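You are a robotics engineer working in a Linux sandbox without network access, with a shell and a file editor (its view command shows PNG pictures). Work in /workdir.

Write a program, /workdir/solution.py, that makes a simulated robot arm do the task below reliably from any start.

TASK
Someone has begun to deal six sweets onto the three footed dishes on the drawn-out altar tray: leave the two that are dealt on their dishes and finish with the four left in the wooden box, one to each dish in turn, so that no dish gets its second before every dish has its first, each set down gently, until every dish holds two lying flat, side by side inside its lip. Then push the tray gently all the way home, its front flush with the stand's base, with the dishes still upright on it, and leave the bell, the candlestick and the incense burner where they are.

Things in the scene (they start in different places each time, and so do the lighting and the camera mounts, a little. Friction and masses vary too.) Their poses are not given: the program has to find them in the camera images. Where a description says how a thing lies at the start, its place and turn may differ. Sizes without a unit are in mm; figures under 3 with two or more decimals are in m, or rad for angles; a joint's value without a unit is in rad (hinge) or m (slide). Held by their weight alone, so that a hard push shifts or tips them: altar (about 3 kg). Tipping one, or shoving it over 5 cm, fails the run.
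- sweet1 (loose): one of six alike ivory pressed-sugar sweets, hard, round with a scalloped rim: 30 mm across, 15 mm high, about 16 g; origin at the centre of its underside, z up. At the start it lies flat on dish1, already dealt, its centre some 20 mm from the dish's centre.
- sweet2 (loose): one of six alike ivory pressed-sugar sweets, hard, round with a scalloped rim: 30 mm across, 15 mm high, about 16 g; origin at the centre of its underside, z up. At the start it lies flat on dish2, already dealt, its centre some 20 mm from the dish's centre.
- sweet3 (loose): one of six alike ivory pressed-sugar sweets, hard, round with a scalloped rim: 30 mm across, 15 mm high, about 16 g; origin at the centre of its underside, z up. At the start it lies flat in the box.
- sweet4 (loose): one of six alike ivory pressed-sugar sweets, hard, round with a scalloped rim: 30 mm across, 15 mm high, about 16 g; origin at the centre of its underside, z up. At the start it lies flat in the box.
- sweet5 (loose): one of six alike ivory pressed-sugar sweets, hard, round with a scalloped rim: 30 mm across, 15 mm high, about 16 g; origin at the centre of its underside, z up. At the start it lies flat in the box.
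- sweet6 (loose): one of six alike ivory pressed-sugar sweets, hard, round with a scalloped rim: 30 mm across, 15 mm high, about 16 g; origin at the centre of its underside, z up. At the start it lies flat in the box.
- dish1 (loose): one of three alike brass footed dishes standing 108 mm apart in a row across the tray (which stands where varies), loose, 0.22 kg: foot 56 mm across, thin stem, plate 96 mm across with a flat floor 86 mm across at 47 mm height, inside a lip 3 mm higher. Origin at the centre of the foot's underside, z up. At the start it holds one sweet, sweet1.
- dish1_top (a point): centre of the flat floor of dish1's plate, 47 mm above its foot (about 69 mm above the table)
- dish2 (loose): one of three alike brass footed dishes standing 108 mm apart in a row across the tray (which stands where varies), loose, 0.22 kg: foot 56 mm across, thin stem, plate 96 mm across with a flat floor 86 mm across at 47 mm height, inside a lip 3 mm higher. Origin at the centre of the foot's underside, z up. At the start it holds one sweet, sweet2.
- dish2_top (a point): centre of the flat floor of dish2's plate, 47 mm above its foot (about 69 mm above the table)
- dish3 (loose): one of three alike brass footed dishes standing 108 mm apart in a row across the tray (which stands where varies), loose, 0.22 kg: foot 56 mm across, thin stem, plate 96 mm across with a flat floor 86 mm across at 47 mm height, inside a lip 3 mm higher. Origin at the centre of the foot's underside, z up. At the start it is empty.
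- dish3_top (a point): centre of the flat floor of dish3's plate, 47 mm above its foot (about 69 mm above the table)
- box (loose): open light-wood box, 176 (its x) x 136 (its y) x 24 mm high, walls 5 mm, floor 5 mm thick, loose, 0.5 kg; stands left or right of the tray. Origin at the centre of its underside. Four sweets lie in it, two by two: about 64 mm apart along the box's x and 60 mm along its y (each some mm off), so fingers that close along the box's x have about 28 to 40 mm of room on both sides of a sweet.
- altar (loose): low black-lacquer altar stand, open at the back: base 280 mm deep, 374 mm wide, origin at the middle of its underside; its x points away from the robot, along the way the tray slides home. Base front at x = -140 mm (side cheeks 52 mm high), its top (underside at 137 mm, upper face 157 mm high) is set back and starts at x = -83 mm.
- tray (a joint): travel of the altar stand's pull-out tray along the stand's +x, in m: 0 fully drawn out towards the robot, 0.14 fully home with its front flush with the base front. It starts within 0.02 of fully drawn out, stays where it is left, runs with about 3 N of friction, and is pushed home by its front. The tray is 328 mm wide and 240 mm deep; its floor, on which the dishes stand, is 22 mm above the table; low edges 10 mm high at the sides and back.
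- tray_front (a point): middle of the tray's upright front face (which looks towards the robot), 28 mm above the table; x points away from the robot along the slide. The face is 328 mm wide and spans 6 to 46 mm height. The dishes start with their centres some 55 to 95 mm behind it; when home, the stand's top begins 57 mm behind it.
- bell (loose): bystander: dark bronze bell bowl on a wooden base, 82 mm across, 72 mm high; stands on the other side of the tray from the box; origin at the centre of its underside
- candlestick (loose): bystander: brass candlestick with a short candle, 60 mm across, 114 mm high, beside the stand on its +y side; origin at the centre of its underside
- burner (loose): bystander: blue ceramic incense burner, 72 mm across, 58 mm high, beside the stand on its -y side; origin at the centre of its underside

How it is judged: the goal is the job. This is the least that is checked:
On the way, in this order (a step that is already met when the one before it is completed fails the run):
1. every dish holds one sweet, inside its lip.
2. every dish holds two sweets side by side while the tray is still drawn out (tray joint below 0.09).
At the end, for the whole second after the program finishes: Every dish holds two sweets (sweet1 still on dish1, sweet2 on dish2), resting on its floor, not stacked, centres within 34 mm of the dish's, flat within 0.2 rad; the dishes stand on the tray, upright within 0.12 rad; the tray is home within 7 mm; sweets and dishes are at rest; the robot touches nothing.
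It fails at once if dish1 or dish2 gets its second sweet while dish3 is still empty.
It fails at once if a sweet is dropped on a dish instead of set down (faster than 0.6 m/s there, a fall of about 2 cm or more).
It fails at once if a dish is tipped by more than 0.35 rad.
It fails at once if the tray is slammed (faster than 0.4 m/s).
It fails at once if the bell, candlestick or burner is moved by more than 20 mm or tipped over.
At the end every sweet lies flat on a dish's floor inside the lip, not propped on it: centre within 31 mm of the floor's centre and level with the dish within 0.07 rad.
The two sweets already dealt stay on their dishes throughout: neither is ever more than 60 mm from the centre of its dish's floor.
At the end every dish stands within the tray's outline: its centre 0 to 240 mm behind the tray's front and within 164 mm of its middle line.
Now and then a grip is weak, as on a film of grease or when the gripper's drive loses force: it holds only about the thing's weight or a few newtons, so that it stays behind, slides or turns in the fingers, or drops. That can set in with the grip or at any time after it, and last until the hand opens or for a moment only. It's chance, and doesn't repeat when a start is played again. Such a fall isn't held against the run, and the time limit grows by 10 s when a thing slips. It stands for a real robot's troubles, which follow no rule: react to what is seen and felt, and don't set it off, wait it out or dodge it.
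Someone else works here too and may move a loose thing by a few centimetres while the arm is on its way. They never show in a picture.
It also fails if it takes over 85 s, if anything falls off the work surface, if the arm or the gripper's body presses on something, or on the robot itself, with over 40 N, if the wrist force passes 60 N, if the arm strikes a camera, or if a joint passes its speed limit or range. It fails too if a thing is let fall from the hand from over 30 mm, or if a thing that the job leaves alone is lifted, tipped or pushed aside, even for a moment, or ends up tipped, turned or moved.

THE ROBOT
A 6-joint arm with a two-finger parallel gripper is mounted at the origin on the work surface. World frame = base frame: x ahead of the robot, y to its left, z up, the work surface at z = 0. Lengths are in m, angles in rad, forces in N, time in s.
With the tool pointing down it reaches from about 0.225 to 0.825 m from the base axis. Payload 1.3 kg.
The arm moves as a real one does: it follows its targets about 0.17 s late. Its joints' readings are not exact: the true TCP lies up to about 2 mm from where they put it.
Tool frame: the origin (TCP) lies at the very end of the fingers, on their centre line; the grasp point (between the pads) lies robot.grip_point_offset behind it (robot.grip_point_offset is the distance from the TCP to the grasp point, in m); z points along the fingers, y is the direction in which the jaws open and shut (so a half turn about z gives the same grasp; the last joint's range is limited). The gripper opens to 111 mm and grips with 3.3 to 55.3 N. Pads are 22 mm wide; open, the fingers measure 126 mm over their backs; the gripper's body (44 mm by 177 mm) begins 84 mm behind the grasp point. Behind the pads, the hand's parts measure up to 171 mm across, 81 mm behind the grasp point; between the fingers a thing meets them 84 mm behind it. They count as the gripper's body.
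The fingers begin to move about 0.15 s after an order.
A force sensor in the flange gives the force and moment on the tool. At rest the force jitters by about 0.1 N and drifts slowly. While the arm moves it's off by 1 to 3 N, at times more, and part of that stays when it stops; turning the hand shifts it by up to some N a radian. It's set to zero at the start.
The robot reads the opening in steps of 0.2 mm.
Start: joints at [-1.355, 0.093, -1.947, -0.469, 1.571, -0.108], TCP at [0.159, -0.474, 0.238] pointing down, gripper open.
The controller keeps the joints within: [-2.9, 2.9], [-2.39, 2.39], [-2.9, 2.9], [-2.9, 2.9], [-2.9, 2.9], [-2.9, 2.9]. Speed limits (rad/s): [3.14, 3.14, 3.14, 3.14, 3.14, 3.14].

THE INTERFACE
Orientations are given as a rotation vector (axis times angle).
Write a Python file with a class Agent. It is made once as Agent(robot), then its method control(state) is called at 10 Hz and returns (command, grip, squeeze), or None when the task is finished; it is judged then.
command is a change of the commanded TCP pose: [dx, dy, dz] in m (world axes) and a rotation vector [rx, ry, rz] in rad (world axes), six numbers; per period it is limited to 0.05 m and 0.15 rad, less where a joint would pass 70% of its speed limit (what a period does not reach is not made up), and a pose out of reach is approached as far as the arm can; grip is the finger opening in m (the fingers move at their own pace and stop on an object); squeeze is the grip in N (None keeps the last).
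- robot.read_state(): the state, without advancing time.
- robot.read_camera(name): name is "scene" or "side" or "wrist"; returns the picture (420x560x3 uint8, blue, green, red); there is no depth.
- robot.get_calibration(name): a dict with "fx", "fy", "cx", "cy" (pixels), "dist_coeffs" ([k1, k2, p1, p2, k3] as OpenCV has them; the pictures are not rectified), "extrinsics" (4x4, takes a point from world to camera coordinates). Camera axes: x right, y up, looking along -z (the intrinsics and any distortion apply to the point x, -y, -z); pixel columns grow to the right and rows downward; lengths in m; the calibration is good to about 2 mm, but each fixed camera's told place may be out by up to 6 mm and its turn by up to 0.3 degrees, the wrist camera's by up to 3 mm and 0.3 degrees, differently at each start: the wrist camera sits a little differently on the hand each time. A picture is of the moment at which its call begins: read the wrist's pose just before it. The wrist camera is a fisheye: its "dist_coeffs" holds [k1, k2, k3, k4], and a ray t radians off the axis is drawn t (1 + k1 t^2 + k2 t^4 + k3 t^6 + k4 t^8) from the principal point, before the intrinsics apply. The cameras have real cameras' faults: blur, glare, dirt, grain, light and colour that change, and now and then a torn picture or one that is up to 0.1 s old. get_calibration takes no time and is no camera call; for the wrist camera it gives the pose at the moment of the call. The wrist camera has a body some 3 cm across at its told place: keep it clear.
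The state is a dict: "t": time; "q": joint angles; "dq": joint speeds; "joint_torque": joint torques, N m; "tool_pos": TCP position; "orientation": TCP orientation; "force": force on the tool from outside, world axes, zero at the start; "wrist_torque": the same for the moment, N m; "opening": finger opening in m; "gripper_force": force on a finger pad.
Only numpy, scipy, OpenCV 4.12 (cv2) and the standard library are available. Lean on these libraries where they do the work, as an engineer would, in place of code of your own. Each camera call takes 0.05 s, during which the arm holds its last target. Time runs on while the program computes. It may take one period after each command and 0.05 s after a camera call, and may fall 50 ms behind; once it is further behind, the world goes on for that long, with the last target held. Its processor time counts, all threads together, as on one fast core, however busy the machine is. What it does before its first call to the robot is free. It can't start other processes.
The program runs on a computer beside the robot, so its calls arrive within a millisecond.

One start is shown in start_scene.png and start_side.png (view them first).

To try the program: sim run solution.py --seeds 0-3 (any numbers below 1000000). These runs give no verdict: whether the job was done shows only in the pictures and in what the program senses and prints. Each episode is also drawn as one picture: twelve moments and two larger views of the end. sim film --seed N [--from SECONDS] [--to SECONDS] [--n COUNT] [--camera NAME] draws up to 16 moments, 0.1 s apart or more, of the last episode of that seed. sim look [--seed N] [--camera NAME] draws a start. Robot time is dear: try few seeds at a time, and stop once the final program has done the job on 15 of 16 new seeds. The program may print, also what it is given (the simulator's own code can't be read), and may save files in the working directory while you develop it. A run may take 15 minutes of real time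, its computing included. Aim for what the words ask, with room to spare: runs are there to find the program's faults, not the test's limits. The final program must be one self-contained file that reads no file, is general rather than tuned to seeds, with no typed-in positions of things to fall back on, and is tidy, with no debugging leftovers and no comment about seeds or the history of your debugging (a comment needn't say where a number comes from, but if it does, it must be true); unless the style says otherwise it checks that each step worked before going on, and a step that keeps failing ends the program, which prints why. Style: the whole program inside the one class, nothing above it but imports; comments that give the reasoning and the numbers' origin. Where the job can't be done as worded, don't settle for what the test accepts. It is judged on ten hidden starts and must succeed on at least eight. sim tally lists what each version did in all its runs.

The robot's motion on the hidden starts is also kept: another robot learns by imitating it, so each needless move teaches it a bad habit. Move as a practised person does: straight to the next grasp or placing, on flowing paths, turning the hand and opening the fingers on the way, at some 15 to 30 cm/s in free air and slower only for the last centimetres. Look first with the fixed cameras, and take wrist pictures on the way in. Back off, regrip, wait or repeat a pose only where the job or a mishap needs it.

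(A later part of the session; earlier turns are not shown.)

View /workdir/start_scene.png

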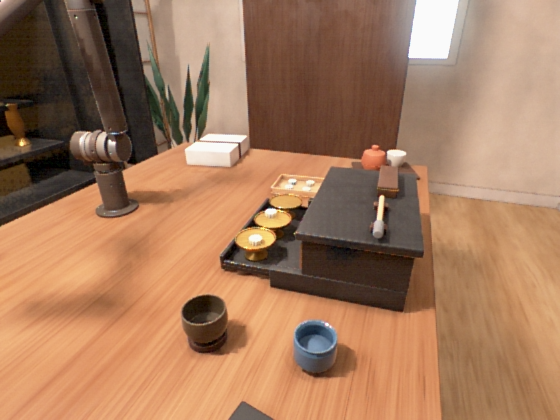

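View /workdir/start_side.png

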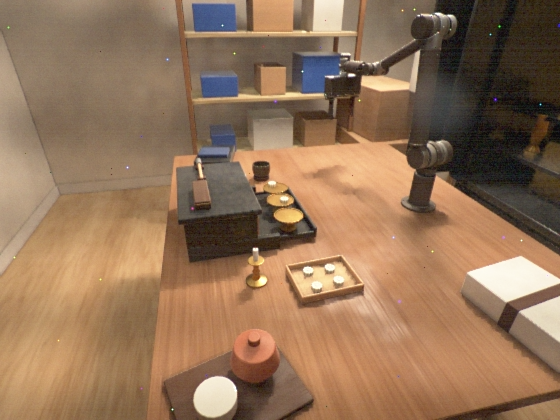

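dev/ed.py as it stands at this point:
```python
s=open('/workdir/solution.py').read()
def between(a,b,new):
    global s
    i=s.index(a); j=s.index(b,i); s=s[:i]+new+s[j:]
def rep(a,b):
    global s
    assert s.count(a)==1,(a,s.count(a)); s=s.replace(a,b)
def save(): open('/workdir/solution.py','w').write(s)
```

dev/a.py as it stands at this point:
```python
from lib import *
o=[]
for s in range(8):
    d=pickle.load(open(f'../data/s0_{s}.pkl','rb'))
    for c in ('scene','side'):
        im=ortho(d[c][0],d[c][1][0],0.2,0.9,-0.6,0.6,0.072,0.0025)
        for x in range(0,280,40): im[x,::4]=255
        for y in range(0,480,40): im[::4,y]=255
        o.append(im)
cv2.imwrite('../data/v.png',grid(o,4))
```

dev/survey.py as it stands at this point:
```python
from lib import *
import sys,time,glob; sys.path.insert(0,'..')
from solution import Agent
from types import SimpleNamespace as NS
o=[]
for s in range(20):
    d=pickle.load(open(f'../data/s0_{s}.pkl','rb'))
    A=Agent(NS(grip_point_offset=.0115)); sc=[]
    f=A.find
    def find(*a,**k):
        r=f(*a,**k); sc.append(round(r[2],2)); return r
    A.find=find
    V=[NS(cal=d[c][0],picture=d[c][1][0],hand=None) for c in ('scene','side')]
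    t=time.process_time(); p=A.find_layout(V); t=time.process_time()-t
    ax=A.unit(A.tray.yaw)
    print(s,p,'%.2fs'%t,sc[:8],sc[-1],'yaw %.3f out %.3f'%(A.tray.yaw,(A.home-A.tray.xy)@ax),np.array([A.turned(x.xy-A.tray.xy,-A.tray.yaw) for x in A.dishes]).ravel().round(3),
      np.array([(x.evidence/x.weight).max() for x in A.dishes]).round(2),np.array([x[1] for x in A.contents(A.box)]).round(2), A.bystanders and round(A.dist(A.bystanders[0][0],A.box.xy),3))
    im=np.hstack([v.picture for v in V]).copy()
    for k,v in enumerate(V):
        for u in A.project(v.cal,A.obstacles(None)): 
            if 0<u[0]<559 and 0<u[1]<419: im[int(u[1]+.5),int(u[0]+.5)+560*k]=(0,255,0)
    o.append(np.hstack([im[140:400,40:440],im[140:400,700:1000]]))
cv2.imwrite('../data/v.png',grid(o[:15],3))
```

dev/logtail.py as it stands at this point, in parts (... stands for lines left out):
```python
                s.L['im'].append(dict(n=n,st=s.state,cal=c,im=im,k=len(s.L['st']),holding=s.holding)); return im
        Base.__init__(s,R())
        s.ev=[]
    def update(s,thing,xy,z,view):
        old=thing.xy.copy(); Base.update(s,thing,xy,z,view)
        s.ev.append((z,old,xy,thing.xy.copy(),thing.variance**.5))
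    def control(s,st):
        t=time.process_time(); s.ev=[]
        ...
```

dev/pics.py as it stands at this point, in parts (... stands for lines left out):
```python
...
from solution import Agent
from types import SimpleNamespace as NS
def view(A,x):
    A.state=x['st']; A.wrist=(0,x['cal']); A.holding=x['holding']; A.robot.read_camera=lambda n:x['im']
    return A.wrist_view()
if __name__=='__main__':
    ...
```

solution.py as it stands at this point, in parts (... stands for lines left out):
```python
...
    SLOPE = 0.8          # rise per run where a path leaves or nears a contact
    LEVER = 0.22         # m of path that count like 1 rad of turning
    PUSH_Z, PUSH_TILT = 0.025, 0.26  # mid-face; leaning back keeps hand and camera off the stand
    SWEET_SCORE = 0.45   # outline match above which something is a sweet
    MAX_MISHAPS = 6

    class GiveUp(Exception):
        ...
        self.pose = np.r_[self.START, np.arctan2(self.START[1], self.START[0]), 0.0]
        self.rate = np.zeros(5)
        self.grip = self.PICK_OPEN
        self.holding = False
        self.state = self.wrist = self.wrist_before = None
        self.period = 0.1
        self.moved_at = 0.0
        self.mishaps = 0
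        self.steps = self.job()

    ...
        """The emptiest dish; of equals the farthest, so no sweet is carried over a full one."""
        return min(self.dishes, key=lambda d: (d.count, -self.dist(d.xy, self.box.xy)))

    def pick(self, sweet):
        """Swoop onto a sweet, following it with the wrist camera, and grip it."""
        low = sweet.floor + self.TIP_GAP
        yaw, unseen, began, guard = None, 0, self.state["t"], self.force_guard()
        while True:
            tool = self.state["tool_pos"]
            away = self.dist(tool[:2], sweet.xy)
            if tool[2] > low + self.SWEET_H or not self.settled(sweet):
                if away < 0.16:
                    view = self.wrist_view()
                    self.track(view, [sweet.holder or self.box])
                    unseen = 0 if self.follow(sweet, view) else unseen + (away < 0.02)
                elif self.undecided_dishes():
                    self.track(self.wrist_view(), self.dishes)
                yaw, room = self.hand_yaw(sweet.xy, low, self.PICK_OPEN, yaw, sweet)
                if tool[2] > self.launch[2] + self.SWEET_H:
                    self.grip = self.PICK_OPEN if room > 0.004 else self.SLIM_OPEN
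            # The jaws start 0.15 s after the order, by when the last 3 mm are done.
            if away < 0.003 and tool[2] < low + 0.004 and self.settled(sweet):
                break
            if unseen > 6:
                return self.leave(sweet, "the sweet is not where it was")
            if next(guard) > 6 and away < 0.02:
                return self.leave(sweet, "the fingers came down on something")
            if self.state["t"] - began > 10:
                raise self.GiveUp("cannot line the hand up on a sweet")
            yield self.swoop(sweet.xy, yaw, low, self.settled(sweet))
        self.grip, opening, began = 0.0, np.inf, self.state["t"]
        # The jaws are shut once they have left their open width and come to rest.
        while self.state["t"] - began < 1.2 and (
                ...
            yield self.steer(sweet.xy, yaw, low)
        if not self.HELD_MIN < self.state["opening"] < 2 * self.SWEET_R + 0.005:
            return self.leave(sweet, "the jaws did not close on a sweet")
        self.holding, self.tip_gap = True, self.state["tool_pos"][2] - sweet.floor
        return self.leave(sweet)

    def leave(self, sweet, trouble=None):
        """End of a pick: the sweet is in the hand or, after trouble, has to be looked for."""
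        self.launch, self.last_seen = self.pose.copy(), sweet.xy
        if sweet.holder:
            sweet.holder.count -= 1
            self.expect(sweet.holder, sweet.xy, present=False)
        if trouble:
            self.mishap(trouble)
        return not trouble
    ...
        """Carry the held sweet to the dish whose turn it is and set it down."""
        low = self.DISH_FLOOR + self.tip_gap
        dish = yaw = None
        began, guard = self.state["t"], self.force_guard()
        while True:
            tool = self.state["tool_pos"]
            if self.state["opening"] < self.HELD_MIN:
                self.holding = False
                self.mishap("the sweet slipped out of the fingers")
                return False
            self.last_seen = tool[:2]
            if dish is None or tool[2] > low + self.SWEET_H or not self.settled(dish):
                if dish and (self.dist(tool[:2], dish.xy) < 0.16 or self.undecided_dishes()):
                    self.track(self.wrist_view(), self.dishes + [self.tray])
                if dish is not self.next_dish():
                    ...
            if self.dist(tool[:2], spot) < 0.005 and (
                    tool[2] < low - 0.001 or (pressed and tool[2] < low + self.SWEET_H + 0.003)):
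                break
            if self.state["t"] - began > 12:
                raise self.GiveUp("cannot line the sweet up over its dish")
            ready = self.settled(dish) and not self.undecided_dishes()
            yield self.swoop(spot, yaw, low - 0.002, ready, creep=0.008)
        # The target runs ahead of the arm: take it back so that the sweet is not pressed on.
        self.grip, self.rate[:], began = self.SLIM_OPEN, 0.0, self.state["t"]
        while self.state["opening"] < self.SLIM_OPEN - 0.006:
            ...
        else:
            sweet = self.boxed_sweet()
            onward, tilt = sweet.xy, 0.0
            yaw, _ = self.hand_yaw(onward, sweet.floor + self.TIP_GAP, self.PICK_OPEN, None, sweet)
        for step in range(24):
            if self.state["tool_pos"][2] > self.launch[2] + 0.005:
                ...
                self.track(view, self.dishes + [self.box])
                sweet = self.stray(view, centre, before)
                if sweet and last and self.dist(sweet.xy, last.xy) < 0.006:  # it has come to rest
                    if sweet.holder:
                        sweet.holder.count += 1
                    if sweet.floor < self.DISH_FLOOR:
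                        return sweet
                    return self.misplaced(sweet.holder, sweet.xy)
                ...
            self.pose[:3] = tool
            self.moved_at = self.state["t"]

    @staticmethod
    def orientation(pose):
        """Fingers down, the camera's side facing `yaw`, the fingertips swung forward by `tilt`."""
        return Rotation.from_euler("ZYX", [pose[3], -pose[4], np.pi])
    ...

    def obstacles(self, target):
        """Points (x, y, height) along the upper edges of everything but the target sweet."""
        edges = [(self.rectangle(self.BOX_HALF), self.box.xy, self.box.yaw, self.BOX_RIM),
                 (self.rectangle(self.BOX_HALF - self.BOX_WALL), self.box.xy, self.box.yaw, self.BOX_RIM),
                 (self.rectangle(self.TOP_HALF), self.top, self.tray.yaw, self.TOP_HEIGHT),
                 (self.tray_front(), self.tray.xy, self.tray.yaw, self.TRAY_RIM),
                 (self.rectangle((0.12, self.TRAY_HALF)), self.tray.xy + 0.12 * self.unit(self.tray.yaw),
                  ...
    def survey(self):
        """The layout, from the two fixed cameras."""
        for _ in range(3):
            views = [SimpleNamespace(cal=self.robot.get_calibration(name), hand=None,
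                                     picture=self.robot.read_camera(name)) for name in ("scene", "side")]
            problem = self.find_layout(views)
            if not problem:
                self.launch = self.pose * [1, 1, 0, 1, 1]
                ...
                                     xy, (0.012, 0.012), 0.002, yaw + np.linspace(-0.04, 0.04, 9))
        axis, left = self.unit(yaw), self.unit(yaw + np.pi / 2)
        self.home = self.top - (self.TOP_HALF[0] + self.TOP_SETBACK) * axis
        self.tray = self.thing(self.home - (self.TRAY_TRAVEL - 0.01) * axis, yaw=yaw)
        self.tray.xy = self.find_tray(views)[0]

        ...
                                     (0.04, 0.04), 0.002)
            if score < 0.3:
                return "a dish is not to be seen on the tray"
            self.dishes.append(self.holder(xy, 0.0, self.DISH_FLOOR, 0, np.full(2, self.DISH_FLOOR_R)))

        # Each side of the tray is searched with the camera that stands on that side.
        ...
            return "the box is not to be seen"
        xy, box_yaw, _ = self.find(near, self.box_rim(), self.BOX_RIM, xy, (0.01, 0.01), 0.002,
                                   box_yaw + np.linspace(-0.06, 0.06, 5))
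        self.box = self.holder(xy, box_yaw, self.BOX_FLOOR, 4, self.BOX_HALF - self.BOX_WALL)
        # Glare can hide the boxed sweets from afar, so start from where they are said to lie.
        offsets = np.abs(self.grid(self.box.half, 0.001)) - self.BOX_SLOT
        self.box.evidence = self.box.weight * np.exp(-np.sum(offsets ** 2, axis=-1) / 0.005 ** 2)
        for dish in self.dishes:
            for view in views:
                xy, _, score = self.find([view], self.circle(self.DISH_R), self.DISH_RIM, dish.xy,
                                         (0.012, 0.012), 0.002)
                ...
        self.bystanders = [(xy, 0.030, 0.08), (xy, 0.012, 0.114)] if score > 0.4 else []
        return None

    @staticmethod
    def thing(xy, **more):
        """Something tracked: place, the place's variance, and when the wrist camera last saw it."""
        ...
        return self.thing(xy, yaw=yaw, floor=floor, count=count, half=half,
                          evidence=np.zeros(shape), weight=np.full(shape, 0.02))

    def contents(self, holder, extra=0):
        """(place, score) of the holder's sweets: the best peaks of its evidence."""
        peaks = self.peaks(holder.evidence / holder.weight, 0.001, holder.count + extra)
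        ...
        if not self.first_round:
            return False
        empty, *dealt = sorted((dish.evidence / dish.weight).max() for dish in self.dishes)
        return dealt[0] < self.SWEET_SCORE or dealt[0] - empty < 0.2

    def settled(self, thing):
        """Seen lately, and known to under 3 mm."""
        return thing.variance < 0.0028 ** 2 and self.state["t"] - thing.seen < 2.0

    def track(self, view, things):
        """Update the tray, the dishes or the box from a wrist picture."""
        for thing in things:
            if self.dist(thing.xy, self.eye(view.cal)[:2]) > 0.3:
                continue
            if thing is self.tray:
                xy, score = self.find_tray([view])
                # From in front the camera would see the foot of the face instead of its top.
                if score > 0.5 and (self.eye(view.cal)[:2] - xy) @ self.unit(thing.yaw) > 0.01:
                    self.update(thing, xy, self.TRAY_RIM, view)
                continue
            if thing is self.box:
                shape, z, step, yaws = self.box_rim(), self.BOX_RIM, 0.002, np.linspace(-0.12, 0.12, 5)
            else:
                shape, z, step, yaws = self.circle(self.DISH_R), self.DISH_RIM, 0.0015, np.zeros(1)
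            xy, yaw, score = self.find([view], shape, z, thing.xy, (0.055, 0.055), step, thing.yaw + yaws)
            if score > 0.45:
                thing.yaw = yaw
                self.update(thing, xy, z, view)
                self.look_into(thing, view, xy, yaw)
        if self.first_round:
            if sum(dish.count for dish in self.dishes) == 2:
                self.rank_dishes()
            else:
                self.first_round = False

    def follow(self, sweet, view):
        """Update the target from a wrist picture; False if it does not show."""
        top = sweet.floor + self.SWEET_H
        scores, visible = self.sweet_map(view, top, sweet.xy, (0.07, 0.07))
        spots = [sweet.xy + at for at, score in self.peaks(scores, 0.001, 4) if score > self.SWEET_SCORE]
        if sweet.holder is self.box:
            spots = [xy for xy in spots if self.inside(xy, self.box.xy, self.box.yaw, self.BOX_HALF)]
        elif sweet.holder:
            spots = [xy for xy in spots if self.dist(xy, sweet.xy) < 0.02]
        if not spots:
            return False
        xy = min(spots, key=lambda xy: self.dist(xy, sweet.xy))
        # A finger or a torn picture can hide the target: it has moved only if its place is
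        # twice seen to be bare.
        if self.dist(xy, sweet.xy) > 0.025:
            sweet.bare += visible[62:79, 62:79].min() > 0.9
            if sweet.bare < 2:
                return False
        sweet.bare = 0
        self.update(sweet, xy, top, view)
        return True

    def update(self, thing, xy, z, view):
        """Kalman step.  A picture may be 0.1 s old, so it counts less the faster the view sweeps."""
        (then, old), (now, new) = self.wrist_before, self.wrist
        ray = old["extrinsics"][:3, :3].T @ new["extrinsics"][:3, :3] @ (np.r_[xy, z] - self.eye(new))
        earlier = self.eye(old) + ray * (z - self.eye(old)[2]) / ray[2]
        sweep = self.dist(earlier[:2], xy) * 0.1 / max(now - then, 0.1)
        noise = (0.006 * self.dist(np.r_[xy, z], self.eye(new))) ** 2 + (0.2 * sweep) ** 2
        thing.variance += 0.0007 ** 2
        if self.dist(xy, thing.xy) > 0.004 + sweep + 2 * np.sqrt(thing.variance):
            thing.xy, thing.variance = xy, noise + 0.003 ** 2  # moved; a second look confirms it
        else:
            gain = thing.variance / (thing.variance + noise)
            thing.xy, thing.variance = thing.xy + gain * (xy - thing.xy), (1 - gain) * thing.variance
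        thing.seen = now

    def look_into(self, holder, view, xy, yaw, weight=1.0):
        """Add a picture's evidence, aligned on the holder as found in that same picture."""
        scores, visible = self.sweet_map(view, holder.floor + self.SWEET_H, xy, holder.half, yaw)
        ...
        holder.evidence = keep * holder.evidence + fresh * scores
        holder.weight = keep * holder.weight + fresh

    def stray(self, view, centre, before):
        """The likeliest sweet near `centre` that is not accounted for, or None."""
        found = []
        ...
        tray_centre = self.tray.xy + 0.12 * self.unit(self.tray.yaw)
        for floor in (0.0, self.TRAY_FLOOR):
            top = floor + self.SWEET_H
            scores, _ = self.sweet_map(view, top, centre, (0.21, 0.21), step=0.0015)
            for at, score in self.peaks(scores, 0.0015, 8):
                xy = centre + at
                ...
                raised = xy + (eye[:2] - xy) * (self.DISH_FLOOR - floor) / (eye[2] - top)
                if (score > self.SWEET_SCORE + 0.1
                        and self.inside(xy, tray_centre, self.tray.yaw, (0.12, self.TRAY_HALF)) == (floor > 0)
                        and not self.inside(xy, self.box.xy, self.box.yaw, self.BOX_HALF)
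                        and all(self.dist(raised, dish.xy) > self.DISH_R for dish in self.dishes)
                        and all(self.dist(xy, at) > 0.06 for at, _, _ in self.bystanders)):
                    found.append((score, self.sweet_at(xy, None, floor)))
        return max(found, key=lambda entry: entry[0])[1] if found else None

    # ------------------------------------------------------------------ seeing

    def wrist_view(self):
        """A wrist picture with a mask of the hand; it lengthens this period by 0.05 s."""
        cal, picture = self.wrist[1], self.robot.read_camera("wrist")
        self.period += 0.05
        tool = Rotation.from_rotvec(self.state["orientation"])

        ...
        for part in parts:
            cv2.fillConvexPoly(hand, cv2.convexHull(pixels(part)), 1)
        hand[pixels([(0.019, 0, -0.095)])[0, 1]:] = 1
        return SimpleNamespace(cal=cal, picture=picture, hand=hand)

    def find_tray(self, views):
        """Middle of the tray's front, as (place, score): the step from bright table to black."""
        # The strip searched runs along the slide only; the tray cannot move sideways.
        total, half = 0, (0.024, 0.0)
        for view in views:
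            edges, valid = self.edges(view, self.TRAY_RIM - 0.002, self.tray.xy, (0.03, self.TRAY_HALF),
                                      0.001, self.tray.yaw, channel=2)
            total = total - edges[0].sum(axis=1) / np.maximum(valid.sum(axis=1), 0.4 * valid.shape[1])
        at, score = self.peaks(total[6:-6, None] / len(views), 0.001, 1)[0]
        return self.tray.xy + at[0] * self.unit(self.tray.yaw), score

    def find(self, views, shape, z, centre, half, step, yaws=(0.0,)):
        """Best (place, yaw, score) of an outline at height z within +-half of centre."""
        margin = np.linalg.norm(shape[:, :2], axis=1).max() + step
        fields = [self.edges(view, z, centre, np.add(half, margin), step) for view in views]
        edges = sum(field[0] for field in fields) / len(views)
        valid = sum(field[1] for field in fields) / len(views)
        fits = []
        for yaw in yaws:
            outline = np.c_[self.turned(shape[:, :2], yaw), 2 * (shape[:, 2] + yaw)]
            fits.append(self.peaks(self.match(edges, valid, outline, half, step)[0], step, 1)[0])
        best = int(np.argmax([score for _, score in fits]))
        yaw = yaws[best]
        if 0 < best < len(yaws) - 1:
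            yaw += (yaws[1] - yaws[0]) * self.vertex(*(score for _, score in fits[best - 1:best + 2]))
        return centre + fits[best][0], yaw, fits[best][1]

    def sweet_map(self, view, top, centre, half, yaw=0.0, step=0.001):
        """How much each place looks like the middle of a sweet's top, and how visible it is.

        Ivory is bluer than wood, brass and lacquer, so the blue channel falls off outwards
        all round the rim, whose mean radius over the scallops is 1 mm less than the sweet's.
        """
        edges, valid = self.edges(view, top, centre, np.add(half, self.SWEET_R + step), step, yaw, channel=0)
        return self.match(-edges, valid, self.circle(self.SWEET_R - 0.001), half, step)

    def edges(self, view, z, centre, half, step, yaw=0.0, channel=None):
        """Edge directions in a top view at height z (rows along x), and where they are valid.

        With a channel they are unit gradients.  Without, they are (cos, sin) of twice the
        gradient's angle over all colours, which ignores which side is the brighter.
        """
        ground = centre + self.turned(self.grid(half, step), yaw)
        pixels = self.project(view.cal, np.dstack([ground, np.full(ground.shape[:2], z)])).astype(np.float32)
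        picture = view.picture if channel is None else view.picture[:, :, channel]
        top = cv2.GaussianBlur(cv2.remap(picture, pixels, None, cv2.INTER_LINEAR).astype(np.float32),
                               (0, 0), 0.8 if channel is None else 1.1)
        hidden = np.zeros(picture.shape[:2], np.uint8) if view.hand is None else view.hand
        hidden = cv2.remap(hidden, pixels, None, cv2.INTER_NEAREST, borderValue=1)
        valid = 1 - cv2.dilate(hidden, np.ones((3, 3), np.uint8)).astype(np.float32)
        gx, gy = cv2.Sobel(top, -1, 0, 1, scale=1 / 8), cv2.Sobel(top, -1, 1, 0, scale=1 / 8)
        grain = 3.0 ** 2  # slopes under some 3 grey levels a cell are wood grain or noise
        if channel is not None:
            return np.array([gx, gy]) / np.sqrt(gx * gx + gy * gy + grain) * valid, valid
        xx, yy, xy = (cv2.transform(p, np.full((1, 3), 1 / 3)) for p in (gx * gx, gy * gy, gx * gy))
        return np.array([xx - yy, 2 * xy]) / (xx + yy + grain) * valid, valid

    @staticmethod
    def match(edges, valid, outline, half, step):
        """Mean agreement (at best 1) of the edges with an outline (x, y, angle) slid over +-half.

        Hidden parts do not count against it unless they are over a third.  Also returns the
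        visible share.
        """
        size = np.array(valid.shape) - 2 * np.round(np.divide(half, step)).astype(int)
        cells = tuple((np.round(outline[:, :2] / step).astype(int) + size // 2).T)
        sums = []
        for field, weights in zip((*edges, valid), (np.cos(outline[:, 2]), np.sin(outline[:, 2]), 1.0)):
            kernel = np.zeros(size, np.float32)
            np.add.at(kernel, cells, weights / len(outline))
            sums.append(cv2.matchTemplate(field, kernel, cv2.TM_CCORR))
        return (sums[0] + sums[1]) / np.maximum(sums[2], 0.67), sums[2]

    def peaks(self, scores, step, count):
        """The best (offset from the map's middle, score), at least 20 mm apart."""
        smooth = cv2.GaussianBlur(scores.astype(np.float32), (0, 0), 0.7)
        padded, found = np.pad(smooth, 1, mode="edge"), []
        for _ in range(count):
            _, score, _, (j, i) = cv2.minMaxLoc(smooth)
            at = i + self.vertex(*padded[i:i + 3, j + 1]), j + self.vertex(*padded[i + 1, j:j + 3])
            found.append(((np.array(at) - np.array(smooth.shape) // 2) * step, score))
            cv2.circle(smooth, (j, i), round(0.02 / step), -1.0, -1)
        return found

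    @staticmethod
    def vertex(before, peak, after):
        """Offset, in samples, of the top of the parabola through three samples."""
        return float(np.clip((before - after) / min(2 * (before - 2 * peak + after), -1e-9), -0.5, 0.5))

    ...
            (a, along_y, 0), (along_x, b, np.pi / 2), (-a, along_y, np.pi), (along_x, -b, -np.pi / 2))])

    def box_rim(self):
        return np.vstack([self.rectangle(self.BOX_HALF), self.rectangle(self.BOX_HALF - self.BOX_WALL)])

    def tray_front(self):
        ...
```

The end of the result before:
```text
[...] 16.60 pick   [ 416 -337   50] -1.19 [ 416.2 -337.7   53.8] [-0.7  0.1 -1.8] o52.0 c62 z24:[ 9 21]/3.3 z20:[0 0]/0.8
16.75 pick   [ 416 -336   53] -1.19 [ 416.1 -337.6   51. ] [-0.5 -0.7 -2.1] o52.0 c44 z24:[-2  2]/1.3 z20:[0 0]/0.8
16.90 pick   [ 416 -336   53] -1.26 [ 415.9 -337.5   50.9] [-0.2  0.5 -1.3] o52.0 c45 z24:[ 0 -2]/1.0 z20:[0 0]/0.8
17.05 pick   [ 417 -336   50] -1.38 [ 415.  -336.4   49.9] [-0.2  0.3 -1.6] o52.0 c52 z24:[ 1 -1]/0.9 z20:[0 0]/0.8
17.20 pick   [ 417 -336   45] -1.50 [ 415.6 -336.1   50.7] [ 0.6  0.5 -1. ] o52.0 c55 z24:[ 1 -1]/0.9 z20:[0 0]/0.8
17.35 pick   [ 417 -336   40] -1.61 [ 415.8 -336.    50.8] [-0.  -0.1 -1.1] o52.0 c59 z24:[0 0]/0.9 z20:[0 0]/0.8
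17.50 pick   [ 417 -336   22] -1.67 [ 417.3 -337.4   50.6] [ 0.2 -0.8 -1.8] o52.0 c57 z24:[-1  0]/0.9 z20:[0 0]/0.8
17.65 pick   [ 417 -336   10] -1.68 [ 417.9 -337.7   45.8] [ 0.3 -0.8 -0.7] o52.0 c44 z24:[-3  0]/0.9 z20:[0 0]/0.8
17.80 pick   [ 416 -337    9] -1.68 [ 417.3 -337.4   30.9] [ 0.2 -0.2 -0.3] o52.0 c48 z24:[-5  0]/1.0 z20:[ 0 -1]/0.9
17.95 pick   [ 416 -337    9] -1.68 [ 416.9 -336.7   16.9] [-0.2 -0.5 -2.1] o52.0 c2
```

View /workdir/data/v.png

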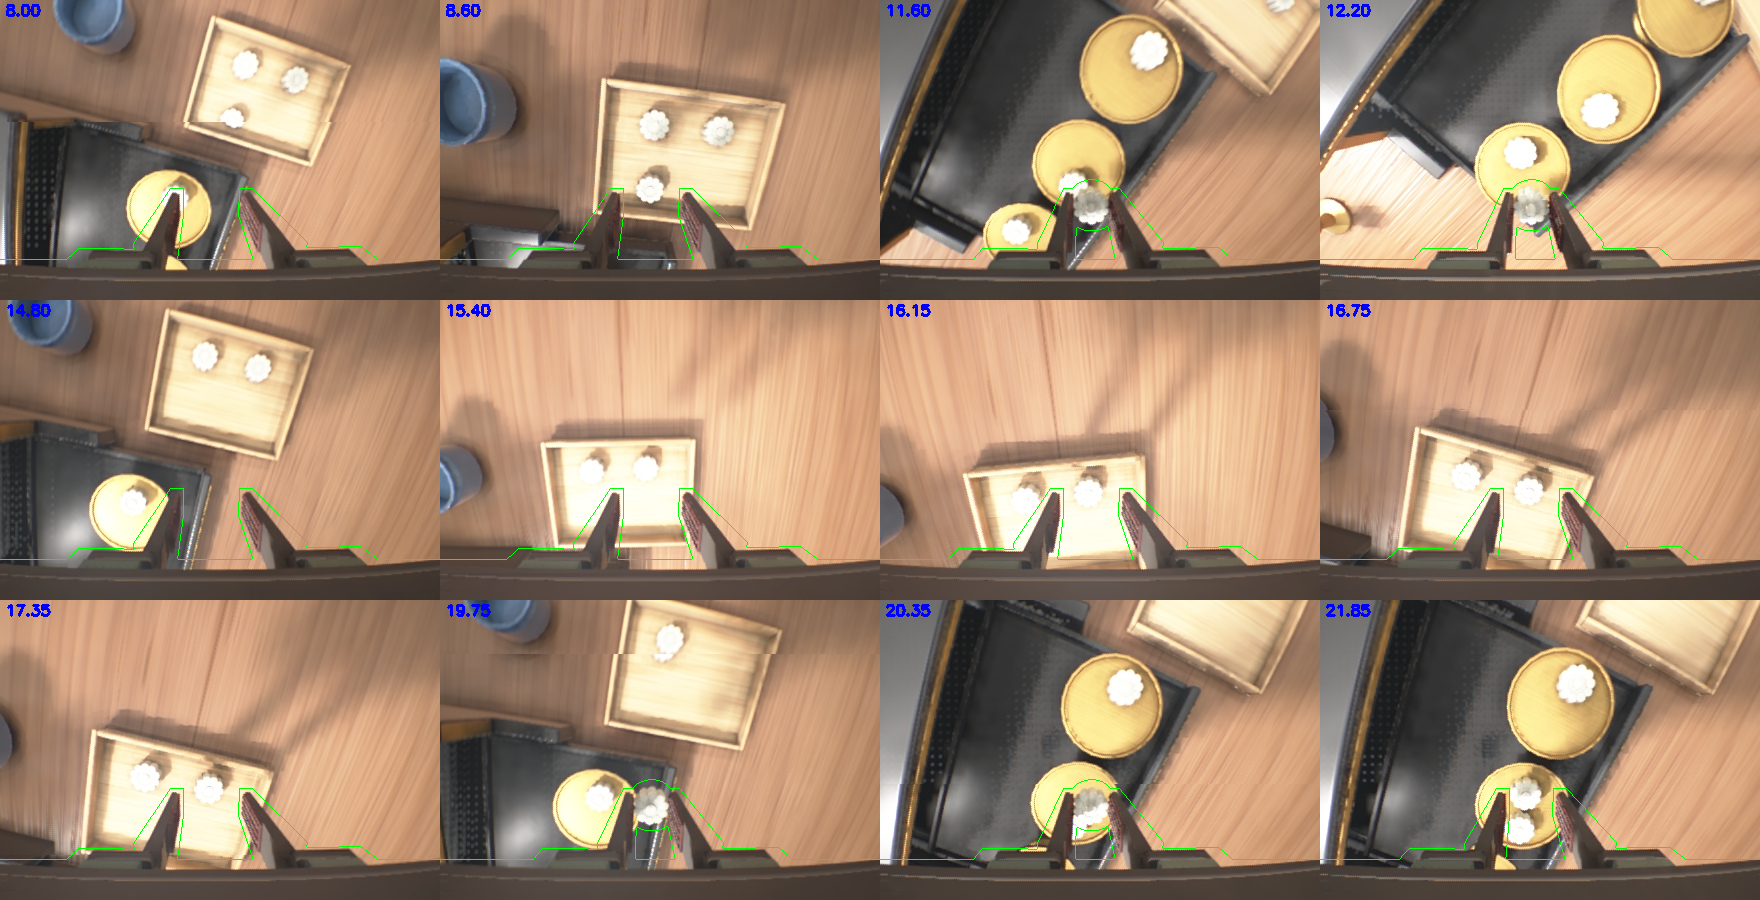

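```bash
cd /workdir/dev; cat > bx.py <<'E'
from pics import *
A=Agent(NS(grip_point_offset=.0115)); D=[]
for seed in (0,1,2,3,8,9,10,11):
    L=load(seed); box=L['end']['box']; W=[]
    for x in L['im']:
        if x['n']=='wrist' and A.dist(box.xy,x['st']['tool_pos'][:2])<.17: W.append((x,view(A,x)))
    F=np.array([np.r_[A.find([v],A.box_rim(),.024,box.xy,(.03,.03),.002,box.yaw+np.linspace(-.1,.1,5))[:2]] for x,v in W if x['st']['tool_pos'][2]>.07])
    D+=[(seed,x,v,np.median(F,0)) for x,v in W]
def fit(v,c,yaw0,mode,ch,step=.002,w=.005,grow=0):
    half=(.06,.06); o=A.rectangle(A.BOX_HALF+grow); i=A.rectangle(A.BOX_HALF+grow-w); i[:,2]+=np.pi; sh=np.vstack([o,i])
    m=.115; U,val=A.edges(v,.024,c,np.add(half,m),step); Sg,_=A.edges(v,.024,c,np.add(half,m),step,channel=ch); r=[]
    for yaw in yaw0+np.linspace(-.08,.08,3):
        p=A.turned(sh[:,:2],yaw); s=0
        if mode<1: s=s+(1-mode)*A.match(U,val,np.c_[p,2*(sh[:,2]+yaw)],half,step)[0]
        if mode>0: s=s+mode*A.match(-Sg,val,np.c_[p,sh[:,2]+yaw],half,step)[0]
        r.append(A.peaks(s,step,2))
    return max(r,key=lambda x:x[0][1])
for k in ((0,1),(1,0),(1,1),(.5,1),(1,1,.002,.006,.0005),(1,1,.0015),(1,0,.002,.007,.001)):
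    R=np.array([(np.linalg.norm(f[0][0]),f[0][1],f[1][1],x['st']['tool_pos'][2]) for s,x,v,t in D for f in [fit(v,t[:2],t[2],*k)]])
    lo=R[:,3]<.07
    print(k,len(R),'err low p50,90,99',(np.percentile(R[lo,0],[50,90,99])*1e3).round(1),'bad',(R[lo,0]>.008).sum(),(R[~lo,0]>.02).sum(),'score p1,10,50',np.percentile(R[:,1],[1,10,50]).round(2),'second p50,99',np.percentile(R[:,2],[50,99]).round(2))
E
python3 bx.py
```

```text
(0, 1) 307 err low p50,90,99 [ 2.3  5.1 29. ] bad 8 1 score p1,10,50 [0.34 0.58 0.76] second p50,99 [0.5 0.7]
(1, 0) 307 err low p50,90,99 [ 2.1  4.1 11.3] bad 2 5 score p1,10,50 [0.28 0.43 0.63] second p50,99 [0.38 0.49]
(1, 1) 307 err low p50,90,99 [ 2.1  4.1 11.1] bad 2 4 score p1,10,50 [0.2  0.4  0.63] second p50,99 [0.4  0.51]
(0.5, 1) 307 err low p50,90,99 [1.7 3.6 5.4] bad 0 0 score p1,10,50 [0.23 0.47 0.69] second p50,99 [0.42 0.52]
(1, 1, 0.002, 0.006, 0.0005) 307 err low p50,90,99 [ 2.   4.  11.1] bad 2 3 score p1,10,50 [0.22 0.44 0.69] second p50,99 [0.44 0.55]
(1, 1, 0.0015) 307 err low p50,90,99 [1.7 3.8 4.7] bad 0 0 score p1,10,50 [0.23 0.49 0.77] second p50,99 [0.46 0.56]
(1, 0, 0.002, 0.007, 0.001) 307 err low p50,90,99 [ 2.   4.  11.3] bad 2 4 score p1,10,50 [0.31 0.47 0.7 ] second p50,99 [0.43 0.55]
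```

```bash
cd /workdir/dev; python3 - <<'E'
from ed import *
import ed
rep("SWEET_SCORE = 0.45   # outline match above which something is a sweet","SWEET_SCORE = 0.5    # in test pictures sweets score about 0.85, the rest nearly always less than this")
between("    def pick(self","        self.grip, opening, began = 0.0",'''    def pick(self, sweet):
        """Swoop onto a sweet, following it with the wrist camera, and grip it."""
        holder = sweet.holder
        low = holder.floor + self.TIP_GAP
        yaw, waited, began, guard = None, 0, self.state["t"], self.force_guard()
        while True:
            tool = self.state["tool_pos"]
            away = self.dist(tool[:2], sweet.xy)
            if yaw is None or tool[2] > low + self.SWEET_H or not ready:
                if away < 0.16:
                    self.track(self.wrist_view(), [holder])
                ready = self.follow(sweet) and self.settled(holder)
                yaw, room = self.hand_yaw(sweet.xy, low, self.PICK_OPEN, yaw, sweet)
                if tool[2] > self.launch[2] + self.SWEET_H:
                    self.grip = self.PICK_OPEN if room > 0.004 else self.SLIM_OPEN
            # The jaws start 0.15 s after the order, by when the last 4 mm are done.
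            if ready and away < 0.003 and tool[2] < low + 0.004:
                break
            waited = waited + 1 if away < 0.01 and not ready else 0
            if waited > 6:
                return self.leave(sweet, "the sweet cannot be made out where it was")
            if next(guard) > 5 and away < 0.02 and tool[2] < low + 0.03:
                return self.leave(sweet, "the fingers came down on something")
            if self.state["t"] - began > 12:
                raise self.GiveUp("cannot line the hand up on a sweet")
            yield self.swoop(sweet.xy, yaw, low, ready)
''')
rep("""self.state["tool_pos"][2] - sweet.floor""","""self.state["tool_pos"][2] - holder.floor""")
rep("""        if sweet.holder:
            sweet.holder.count -= 1
            self.expect(sweet.holder, sweet.xy, present=False)
""","""        sweet.holder.count -= 1
        self.expect(sweet.holder, sweet.xy, present=False)
""")
rep("""                self.holding = False
                self.mishap("the sweet slipped out of the fingers")
""","""                self.holding = False
                if self.dist(self.last_seen, self.launch[:2]) < 0.01 and self.in_box(self.last_seen):
                    self.expect(self.box, self.launch[:2], present=True)  # it stayed behind
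                self.mishap("the sweet slipped out of the fingers")
""")
rep("""                if dish and (self.dist(tool[:2], dish.xy) < 0.16 or self.undecided_dishes()):""",
"""                if dish and self.dist(tool[:2], dish.xy) < (0.3 if self.undecided_dishes() else 0.16):""")
rep("""            if self.state["t"] - began > 12:
                raise self.GiveUp("cannot line the sweet up over its dish")
            ready = self.settled(dish) and not self.undecided_dishes()
            yield self.swoop(spot, yaw, low - 0.002, ready, creep=0.008)
""","""            if self.state["t"] - began > 15:
                raise self.GiveUp("cannot line the sweet up over its dish")
            ready = self.settled(dish) and not self.undecided_dishes()
            waited = 0 if ready else waited + (waited > 5 or self.dist(tool[:2], spot) < 0.01)
            if waited > 5:  # glare or a finger spoils the view: look from farther off
                yield self.swoop(dish.xy - 0.08 * self.unit(self.tray.yaw), self.tray.yaw, 0.16)
            else:
                yield self.swoop(spot, yaw, low - 0.002, ready, creep=0.008)
""")
rep("""        began, guard = self.state["t"], self.force_guard()
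        while True:""","""        waited, began, guard = 0, self.state["t"], self.force_guard()
        while True:""")
rep("onward, sweet.floor + self.TIP_GAP","onward, self.BOX_FLOOR + self.TIP_GAP")
rep("""                    if sweet.holder:
                        sweet.holder.count += 1
                    if sweet.floor < self.DISH_FLOOR:""","""                    sweet.holder.count += 1
                    if sweet.holder.kind != "dish":""")
rep("""            self.dishes.append(self.holder(xy, 0.0, self.DISH_FLOOR, 0, np.full(2, self.DISH_FLOOR_R)))""",
"""            self.dishes.append(self.holder("dish", xy, self.DISH_FLOOR, np.full(2, self.DISH_FLOOR_R)))""")
rep("""self.box = self.holder(xy, box_yaw, self.BOX_FLOOR, 4, self.BOX_HALF - self.BOX_WALL)""","""self.box = self.holder("box", xy, self.BOX_FLOOR, self.BOX_HALF - self.BOX_WALL, box_yaw, count=4)""")
between("        # Glare can hide the boxed","        for dish in self.dishes:\n            for view","""        # Glare can hide the boxed sweets, so start from where they are said to lie.
        for corner in ((-1, -1), (-1, 1), (1, -1), (1, 1)):
            self.expect(self.box, xy + self.turned(corner * self.BOX_SLOT, box_yaw), present=True)
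        self.look_into(self.box, near[0], xy, box_yaw, weight=0.1)
""")
rep("self.tray = self.thing(self.home - (self.TRAY_TRAVEL - 0.01) * axis, yaw=yaw)",'self.tray = self.thing("tray", self.home - (self.TRAY_TRAVEL - 0.01) * axis, yaw)')
between("    @staticmethod\n    def thing(","    def contents(",'''    @staticmethod
    def thing(kind, xy, yaw, **more):
        """Something tracked: its pose, the place's variance, and when the wrist camera last saw it."""
        return SimpleNamespace(kind=kind, xy=np.array(xy), yaw=yaw, variance=0.008 ** 2, seen=-np.inf,
                               jump=None, **more)

    def holder(self, kind, xy, floor, half, yaw=0.0, count=0):
        """Something sweets lie in: a dish, the box, or the patch of ground under a fallen one.

        A 1 mm map fixed to its floor gathers the evidence for sweets from many pictures, so a
        sweet stays known, and moves with its holder, while a finger or glare hides it.
        """
        shape = 2 * np.round(half / 0.001).astype(int) + 1
        return self.thing(kind, xy, yaw, floor=floor, count=count, half=half,
                          evidence=np.zeros(shape), weight=np.full(shape, 0.02))

    def sweet_at(self, xy, holder):
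        return SimpleNamespace(xy=xy, holder=holder, at=self.turned(xy - holder.xy, -holder.yaw))

    def follow(self, sweet):
        """Move the target to the nearest sweet its holder shows; False if it shows none."""
        holder = sweet.holder
        spots = [xy for xy, score in self.contents(holder) if score > 0.8 * self.SWEET_SCORE]
        sweet.xy = holder.xy + self.turned(sweet.at, holder.yaw)
        if holder.kind == "dish":  # never the one that was dealt before
            spots = [xy for xy in spots if self.dist(xy, sweet.xy) < self.SWEET_R]
        if spots:
            vars(sweet).update(vars(self.sweet_at(min(spots, key=lambda xy: self.dist(xy, sweet.xy)), holder)))
        return bool(spots)

''')
rep("return dealt[0] < self.SWEET_SCORE or dealt[0] - empty < 0.2","return dealt[0] - empty < 0.25")
between("    def track(self","    def stray(",'''    def track(self, view, things):
        """Update things, and what lies in them, from a wrist picture."""
        for thing in things:
            if self.dist(thing.xy, self.eye(view.cal)[:2]) > 0.3:
                continue
            yaw = thing.yaw
            if thing.kind == "tray":
                z, (xy, score) = self.TRAY_RIM, self.find_tray([view])
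                # From in front the camera would see the foot of the face instead of its top.
                score *= (self.eye(view.cal)[:2] - xy) @ self.unit(yaw) > 0.01
            elif thing.kind == "patch":
                z = thing.floor + self.SWEET_H
                at, score = self.peaks(self.sweet_map(view, thing.floor, thing.xy, (0.04, 0.04))[0], 0.001, 1)[0]
                xy = thing.xy + at
            elif thing.kind == "box":
                z = self.BOX_RIM
                xy, yaw, score = self.find([view], self.box_rim(), z, thing.xy, (0.06, 0.06), 0.002,
                                           yaw + np.array([-0.06, 0, 0.06]), bright=True)
            else:
                z = self.DISH_RIM
                xy, _, score = self.find([view], self.circle(self.DISH_R), z, thing.xy, (0.048, 0.048), 0.0015)
            if score > 0.45 and self.update(thing, xy, z):
                thing.yaw += 0.7 * (yaw - thing.yaw)
                if thing.kind in ("box", "dish"):
                    self.look_into(thing, view, xy, yaw)
        if self.first_round:
            if sum(dish.count for dish in self.dishes) == 2:
                self.rank_dishes()
            else:
                self.first_round = False

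    def update(self, thing, xy, z):
        """Kalman step on a thing's place; False if the sighting is set aside.

        A picture may be 0.1 s old, so it counts for less the faster the view sweeps.  A jump
        is a torn picture unless the next one shows it too: then the thing has been moved.
        """
        (then, old), (now, new) = self.wrist_before, self.wrist
        ray = old["extrinsics"][:3, :3].T @ new["extrinsics"][:3, :3] @ (np.r_[xy, z] - self.eye(new))
        earlier = self.eye(old) + ray * (z - self.eye(old)[2]) / ray[2]
        sweep = self.dist(earlier[:2], xy) * 0.1 / max(now - then, 0.1)
        noise = (0.006 * self.dist(np.r_[xy, z], self.eye(new))) ** 2 + (0.2 * sweep) ** 2
        thing.variance += 0.0007 ** 2
        if self.dist(xy, thing.xy) > 0.004 + sweep + 2 * np.sqrt(thing.variance):
            if thing.jump is None or self.dist(xy, thing.jump) > 0.005 + sweep:
                thing.jump = xy
                return False
            thing.variance = 0.03 ** 2
        gain = thing.variance / (thing.variance + noise)
        thing.xy, thing.variance = thing.xy + gain * (xy - thing.xy), (1 - gain) * thing.variance
        thing.seen, thing.jump = now, None
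        return True

    def look_into(self, holder, view, xy, yaw, weight=1.0):
        """Add a picture's evidence, aligned on the holder as found in that same picture."""
        scores, visible = self.sweet_map(view, holder.floor, xy, holder.half, yaw)
        if holder.kind == "dish":
            scores[np.linalg.norm(self.grid(holder.half, 0.001), axis=-1) > self.DISH_FLOOR_R] = 0
        fresh = weight * np.clip((visible - 0.55) / 0.35, 0, 1)
        keep = 1 - 0.4 * fresh  # older looks fade, so that changes show within a few pictures
        holder.evidence = keep * holder.evidence + fresh * scores
        holder.weight = keep * holder.weight + fresh

''')
rep("self.sweet_map(view, top, centre, (0.21, 0.21), step=0.0015)","self.sweet_map(view, floor, centre, (0.21, 0.21), step=0.0015)")
rep("and not self.inside(xy, self.box.xy, self.box.yaw, self.BOX_HALF)","and not self.in_box(xy)")
rep("""                    found.append((score, self.sweet_at(xy, None, floor)))""","""                    patch = self.holder("patch", xy, floor, np.full(2, self.SWEET_R))
                    self.expect(patch, xy, present=True)
                    found.append((score, self.sweet_at(xy, patch)))""")
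rep("""    @staticmethod
    def eye(cal):""","""    def in_box(self, xy):
        return self.inside(xy, self.box.xy, self.box.yaw, self.BOX_HALF)

    @staticmethod
    def eye(cal):""")
between("    def find_tray(","    @staticmethod\n    def match(",'''    def find_tray(self, views):
        """Middle of the tray's front, as (place, score): the step from bright table to black."""
        total = 0
        for view in views:
            # The front's top is rounded, which puts its outline some 2 mm below the rim.
            top, valid = self.top_view(view, self.TRAY_RIM - 0.002, self.tray.xy, (0.03, self.TRAY_HALF),
                                       0.001, self.tray.yaw)
            darkening = -self.directions(top[:, :, 2])[0] * valid
            total = total + darkening.sum(axis=1) / np.maximum(valid.sum(axis=1), 0.4 * valid.shape[1])
        at, score = self.peaks(total[6:-6, None] / len(views), 0.001, 1)[0]
        return self.tray.xy + at[0] * self.unit(self.tray.yaw), score

    def find(self, views, shape, z, centre, half, step, yaws=(0.0,), bright=False):
        """Best (place, yaw, score) of an outline at height z within +-half of centre.

        `bright` also asks for the outline's inside to be the lighter side, which tells the
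        top of a wall from the edge of its shadow.
        """
        margin = np.linalg.norm(shape[:, :2], axis=1).max() + step
        tops = [self.top_view(view, z, centre, np.add(half, margin), step) for view in views]
        valid = np.mean([seen for _, seen in tops], axis=0)
        edges = np.mean([self.orientations(top) * seen for top, seen in tops], axis=0)
        if bright:
            falls = np.mean([-self.directions(top[:, :, 1]) * seen for top, seen in tops], axis=0)
            edges = np.concatenate([edges, falls]) / 2
        fits = []
        for yaw in yaws:
            normal = shape[:, 2] + yaw
            wanted = np.cos(2 * normal), np.sin(2 * normal), np.cos(normal), np.sin(normal)
            scores, _ = self.match(edges, valid, self.turned(shape[:, :2], yaw), wanted, half, step)
            fits.append(self.peaks(scores, step, 1)[0])
        best = int(np.argmax([score for _, score in fits]))
        yaw = yaws[best]
        if 0 < best < len(yaws) - 1:
            yaw += (yaws[1] - yaws[0]) * self.vertex(*(score for _, score in fits[best - 1:best + 2]))
        return centre + fits[best][0], yaw, fits[best][1]

    def sweet_map(self, view, floor, centre, half, yaw=0.0, step=0.001):
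        """How much each place looks like the middle of a sweet's top, and how visible it is.

        Ivory is bluer than wood and brass, so blue falls off outwards all round the rim, whose
        mean radius over the scallops is 1 mm less than the sweet's.  Soft shading in corners
        does that too; it is told apart by not being sharp and by not being pale inside.
        """
        top, unhidden = self.top_view(view, floor + self.SWEET_H, centre, np.add(half, self.SWEET_R + step),
                                      step, yaw, blur=0.0011)
        blue, red = top[:, :, 0], top[:, :, 2]
        valid = unhidden * (cv2.erode(blue, None) < 251)  # burnt-out white says nothing either way
        soft = cv2.GaussianBlur(blue, (0, 0), 0.003 / step)
        # The nearer the floor is to white, the fainter the rim that can stand out from it.
        falls = -self.directions(blue - 0.7 * soft, np.clip(0.06 * (255 - soft), 1, 4)) * valid
        rim = self.circle(self.SWEET_R - 0.001)
        scores, visible = self.match(falls, valid, rim[:, :2], (np.cos(rim[:, 2]), np.sin(rim[:, 2])), half, step)
        if floor != self.TRAY_FLOOR and unhidden.any():  # black lacquer is as colourless as ivory
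            pale = (blue + 10) / (red + 10)
            ground = np.percentile(pale[unhidden > 0], 25)
            size = (round(0.018 / step) | 1,) * 2
            middle = cv2.blur(pale * unhidden, size) / np.maximum(cv2.blur(unhidden, size), 0.01)
            i, j = np.subtract(pale.shape, scores.shape) // 2
            scores *= np.clip((middle[i:-i, j:-j] - ground) / (0.8 * max(1 - ground, 0.03)), 0, 1)
        return scores, visible

    def top_view(self, view, z, centre, half, step, yaw=0.0, blur=None):
        """The plane at height z as a smoothed picture (rows along x), and where it is in view."""
        ground = centre + self.turned(self.grid(half, step), yaw)
        pixels = self.project(view.cal, np.dstack([ground, np.full(ground.shape[:2], z)])).astype(np.float32)
        top = cv2.remap(view.picture, pixels, None, cv2.INTER_LINEAR).astype(np.float32)
        hidden = cv2.remap(view.hand, pixels, None, cv2.INTER_NEAREST, borderValue=1)
        return (cv2.GaussianBlur(top, (0, 0), blur / step if blur else 0.8),
                1 - cv2.dilate(hidden, None).astype(np.float32))

    @staticmethod
    def slopes(picture):
        return np.array([cv2.Sobel(picture, -1, 0, 1, scale=1 / 8), cv2.Sobel(picture, -1, 1, 0, scale=1 / 8)])

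    def directions(self, channel, grain=GRAIN):
        """Gradients scaled to unit length where they stand out from the grain."""
        slopes = self.slopes(channel)
        return slopes / np.sqrt(np.sum(slopes ** 2, axis=0) + grain ** 2)

    def orientations(self, picture):
        """(cos, sin) of twice the gradient's angle over all colours: either side may be lighter."""
        gx, gy = self.slopes(picture)
        xx, yy, xy = (cv2.transform(p, np.full((1, 3), 1 / 3)) for p in (gx * gx, gy * gy, gx * gy))
        return np.array([xx - yy, 2 * xy]) / (xx + yy + self.GRAIN ** 2)

''')
between("    def match(","    def peaks(",'''    def match(fields, valid, points, wanted, half, step):
        """Mean agreement (at best 1) of the fields with what an outline wants, slid over +-half.

        Hidden parts do not count against it unless they are over a third.  Also returns the
        visible share.
        """
        size = np.array(valid.shape) - 2 * np.round(np.divide(half, step)).astype(int)
        cells = tuple((np.round(points / step).astype(int) + size // 2).T)

        def slide(field, weights):
            kernel = np.zeros(size, np.float32)
            np.add.at(kernel, cells, weights / len(points))
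            return cv2.matchTemplate(field, kernel, cv2.TM_CCORR)

        visible = slide(valid, 1.0)
        return sum(map(slide, fields, wanted)) / np.maximum(visible, 0.67), visible

''')
rep("    MAX_MISHAPS = 6","    GRAIN = 3.0          # grey levels per cell: gentler slopes are wood grain or noise\n    MAX_MISHAPS = 6")
rep("""        return np.vstack([self.rectangle(self.BOX_HALF), self.rectangle(self.BOX_HALF - self.BOX_WALL)])""",
"""        \"\"\"Both edges of the walls' tops, the normals pointing away from the wall.\"\"\"
        inner = self.rectangle(self.BOX_HALF - self.BOX_WALL) + (0, 0, np.pi)
        return np.vstack([self.rectangle(self.BOX_HALF), inner])""")
rep("""        edges = [(self.rectangle(self.BOX_HALF), self.box.xy, self.box.yaw, self.BOX_RIM),
                 (self.rectangle(self.BOX_HALF - self.BOX_WALL), self.box.xy, self.box.yaw, self.BOX_RIM),
""","""        edges = [(self.box_rim(), self.box.xy, self.box.yaw, self.BOX_RIM),
""")
rep("""            views = [SimpleNamespace(cal=self.robot.get_calibration(name), hand=None,
                                     picture=self.robot.read_camera(name)) for name in ("scene", "side")]
""","""            views = [self.fixed_view("scene"), self.fixed_view("side")]
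""")
rep("    def wrist_view(self):",'''    def fixed_view(self, name):
        picture = self.robot.read_camera(name)
        return SimpleNamespace(cal=self.robot.get_calibration(name), picture=picture,
                               hand=np.zeros(picture.shape[:2], np.uint8))

    def wrist_view(self):''')
rep("""        cal, picture = self.wrist[1], self.robot.read_camera("wrist")
""","""        if self.period > 0.1:  # two steps of the job meet in this period: they share the picture
            return self.view
        cal, picture = self.wrist[1], self.robot.read_camera("wrist")
""")
rep("        return SimpleNamespace(cal=cal, picture=picture, hand=hand)","        self.view = SimpleNamespace(cal=cal, picture=picture, hand=hand)\n        return self.view")
save()
s=open('logtail.py').read()
s=s.replace("""def update(s,thing,xy,z,view):
        old=thing.xy.copy(); Base.update(s,thing,xy,z,view)
        s.ev.append((z,old,xy,thing.xy.copy(),thing.variance**.5))""","""def update(s,thing,xy,z):
        old=thing.xy.copy(); r=Base.update(s,thing,xy,z)
        s.ev.append((z,old,xy,thing.xy.copy(),thing.variance**.5 if r else -1e-3)); return r
    def follow(s,sw):
        old=sw.xy.copy(); r=Base.follow(s,sw); s.ev.append((0.001*r,old,sw.xy.copy(),sw.xy.copy(),1e-3*min([q for p,q in s.contents(sw.holder) if s.dist(p,sw.xy)<.003]+[9]))); return r""")
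open('logtail.py','w').write(s)
s=open('pics.py').read().replace("A.holding=","A.period=.1; A.holding="); open('pics.py','w').write(s)
s=open('survey.py').read().replace("hand=None","hand=np.zeros((420,560),np.uint8)"); open('survey.py','w').write(s)
E
python3 survey.py | cut -c1-8,60-
```

```text
0 None 0] 0.56 yaw -0.078 out 0.127 [ 0.06  -0.109  0.076 -0.     0.075  0.105] [0.12 0.42 0.57] [0.84 0.79 0.75 0.72] 0.21
1 None 08] 0.65 yaw 0.074 out 0.134 [ 0.078 -0.102  0.068  0.013  0.074  0.123] [0.64 0.04 0.55] [0.82 0.78 0.72 0.66] 0.818
2 None 0] 0.57 yaw -0.062 out 0.125 [ 0.065 -0.104  0.063  0.008  0.065  0.11 ] [0.03 0.66 0.62] [0.83 0.81 0.78 0.68] 0.253
3 None 0] 0.53 yaw 0.013 out 0.141 [ 0.084 -0.101  0.077  0.004  0.081  0.112] [0.55 0.57 0.01] [0.87 0.82 0.76 0.75] 0.67
4 None 0] 0.57 yaw -0.065 out 0.136 [ 0.075 -0.094  0.076  0.011  0.073  0.119] [0.47 0.06 0.46] [0.82 0.81 0.71 0.7 ] 0.66
5 None 0] 0.61 yaw -0.035 out 0.137 [ 0.086 -0.103  0.085  0.004  0.075  0.108] [0.59 0.16 0.63] [0.96 0.93 0.76 0.61] 0.239
6 None 0 0.61 yaw -0.017 out 0.125 [ 0.072 -0.1    0.059 -0.002  0.067  0.114] [0.65 0.04 0.61] [0.82 0.74 0.73 0.73] 0.788
7 None 04] 0.62 yaw -0.044 out 0.139 [ 0.077 -0.107  0.079 -0.002  0.087  0.101] [0.04 0.56 0.64] [0.76 0.74 0.73 0.68] 0.173
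8 None 0] 0.59 yaw 0.046 out 0.119 [ 0.062 -0.1    0.068 -0.     0.064  0.107] [0.42 0.51 0.05] [0.49 0.47 0.47 0.37] 0.757
9 None 02] 0.61 yaw 0.066 out 0.124 [ 0.061 -0.099  0.069  0.015  0.081  0.122] [0.13 0.56 0.64] [0.81 0.78 0.78 0.73] 0.7
10 None 4] 0.51 yaw -0.055 out 0.132 [ 0.076 -0.099  0.079  0.011  0.066  0.117] [0.55 0.57 0.03] [0.81 0.76 0.73 0.7 ] 0.182
11 None 3] 0.65 yaw -0.070 out 0.143 [ 0.078 -0.114  0.089 -0.007  0.091  0.101] [0.07 0.56 0.64] [0.72 0.71 0.69 0.65] 0.656
12 None ] 0.62 yaw -0.051 out 0.136 [ 0.074 -0.114  0.082 -0.006  0.072  0.108] [0.02 0.54 0.69] [0.85 0.83 0.75 0.69] 0.249
13 None 74] 0.46 yaw -0.043 out 0.142 [ 0.081 -0.11   0.09  -0.008  0.089  0.101] [0.06 0.6  0.53] [0.83 0.82 0.81 0.72] 0.221
14 None 76] 0.44 yaw 0.064 out 0.133 [ 0.073 -0.106  0.072  0.009  0.078  0.112] [0.06 0.52 0.64] [0.81 0.78 0.73 0.72] 0.232
15 None 5] 0.59 yaw -0.071 out 0.132 [ 0.078 -0.103  0.079  0.017  0.066  0.125] [0.04 0.42 0.55] [0.76 0.73 0.69 0.67] 0.24
16 None 7] 0.54 yaw -0.026 out 0.132 [ 0.076 -0.096  0.078  0.004  0.066  0.114] [0.56 0.65 0.13] [0.82 0.8  0.73 0.72] 0.775
17 None 74] 0.49 yaw -0.024 out 0.138 [ 0.087 -0.109  0.072 -0.001  0.077  0.104] [0.29 0.45 0.16] [0.77 0.74 0.68 0.63] 0.274
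18 None 82] 0.48 yaw -0.065 out 0.123 [ 0.074 -0.096  0.061  0.006  0.065  0.126] [0.41 0.04 0.65] [0.79 0.76 0.7  0.69] 0.38
19 None  0.57 yaw -0.074 out 0.145 [ 0.081 -0.108  0.096 -0.002  0.092  0.105] [0.5  0.11 0.64] [0.84 0.82 0.73 0.72] 0.35
```

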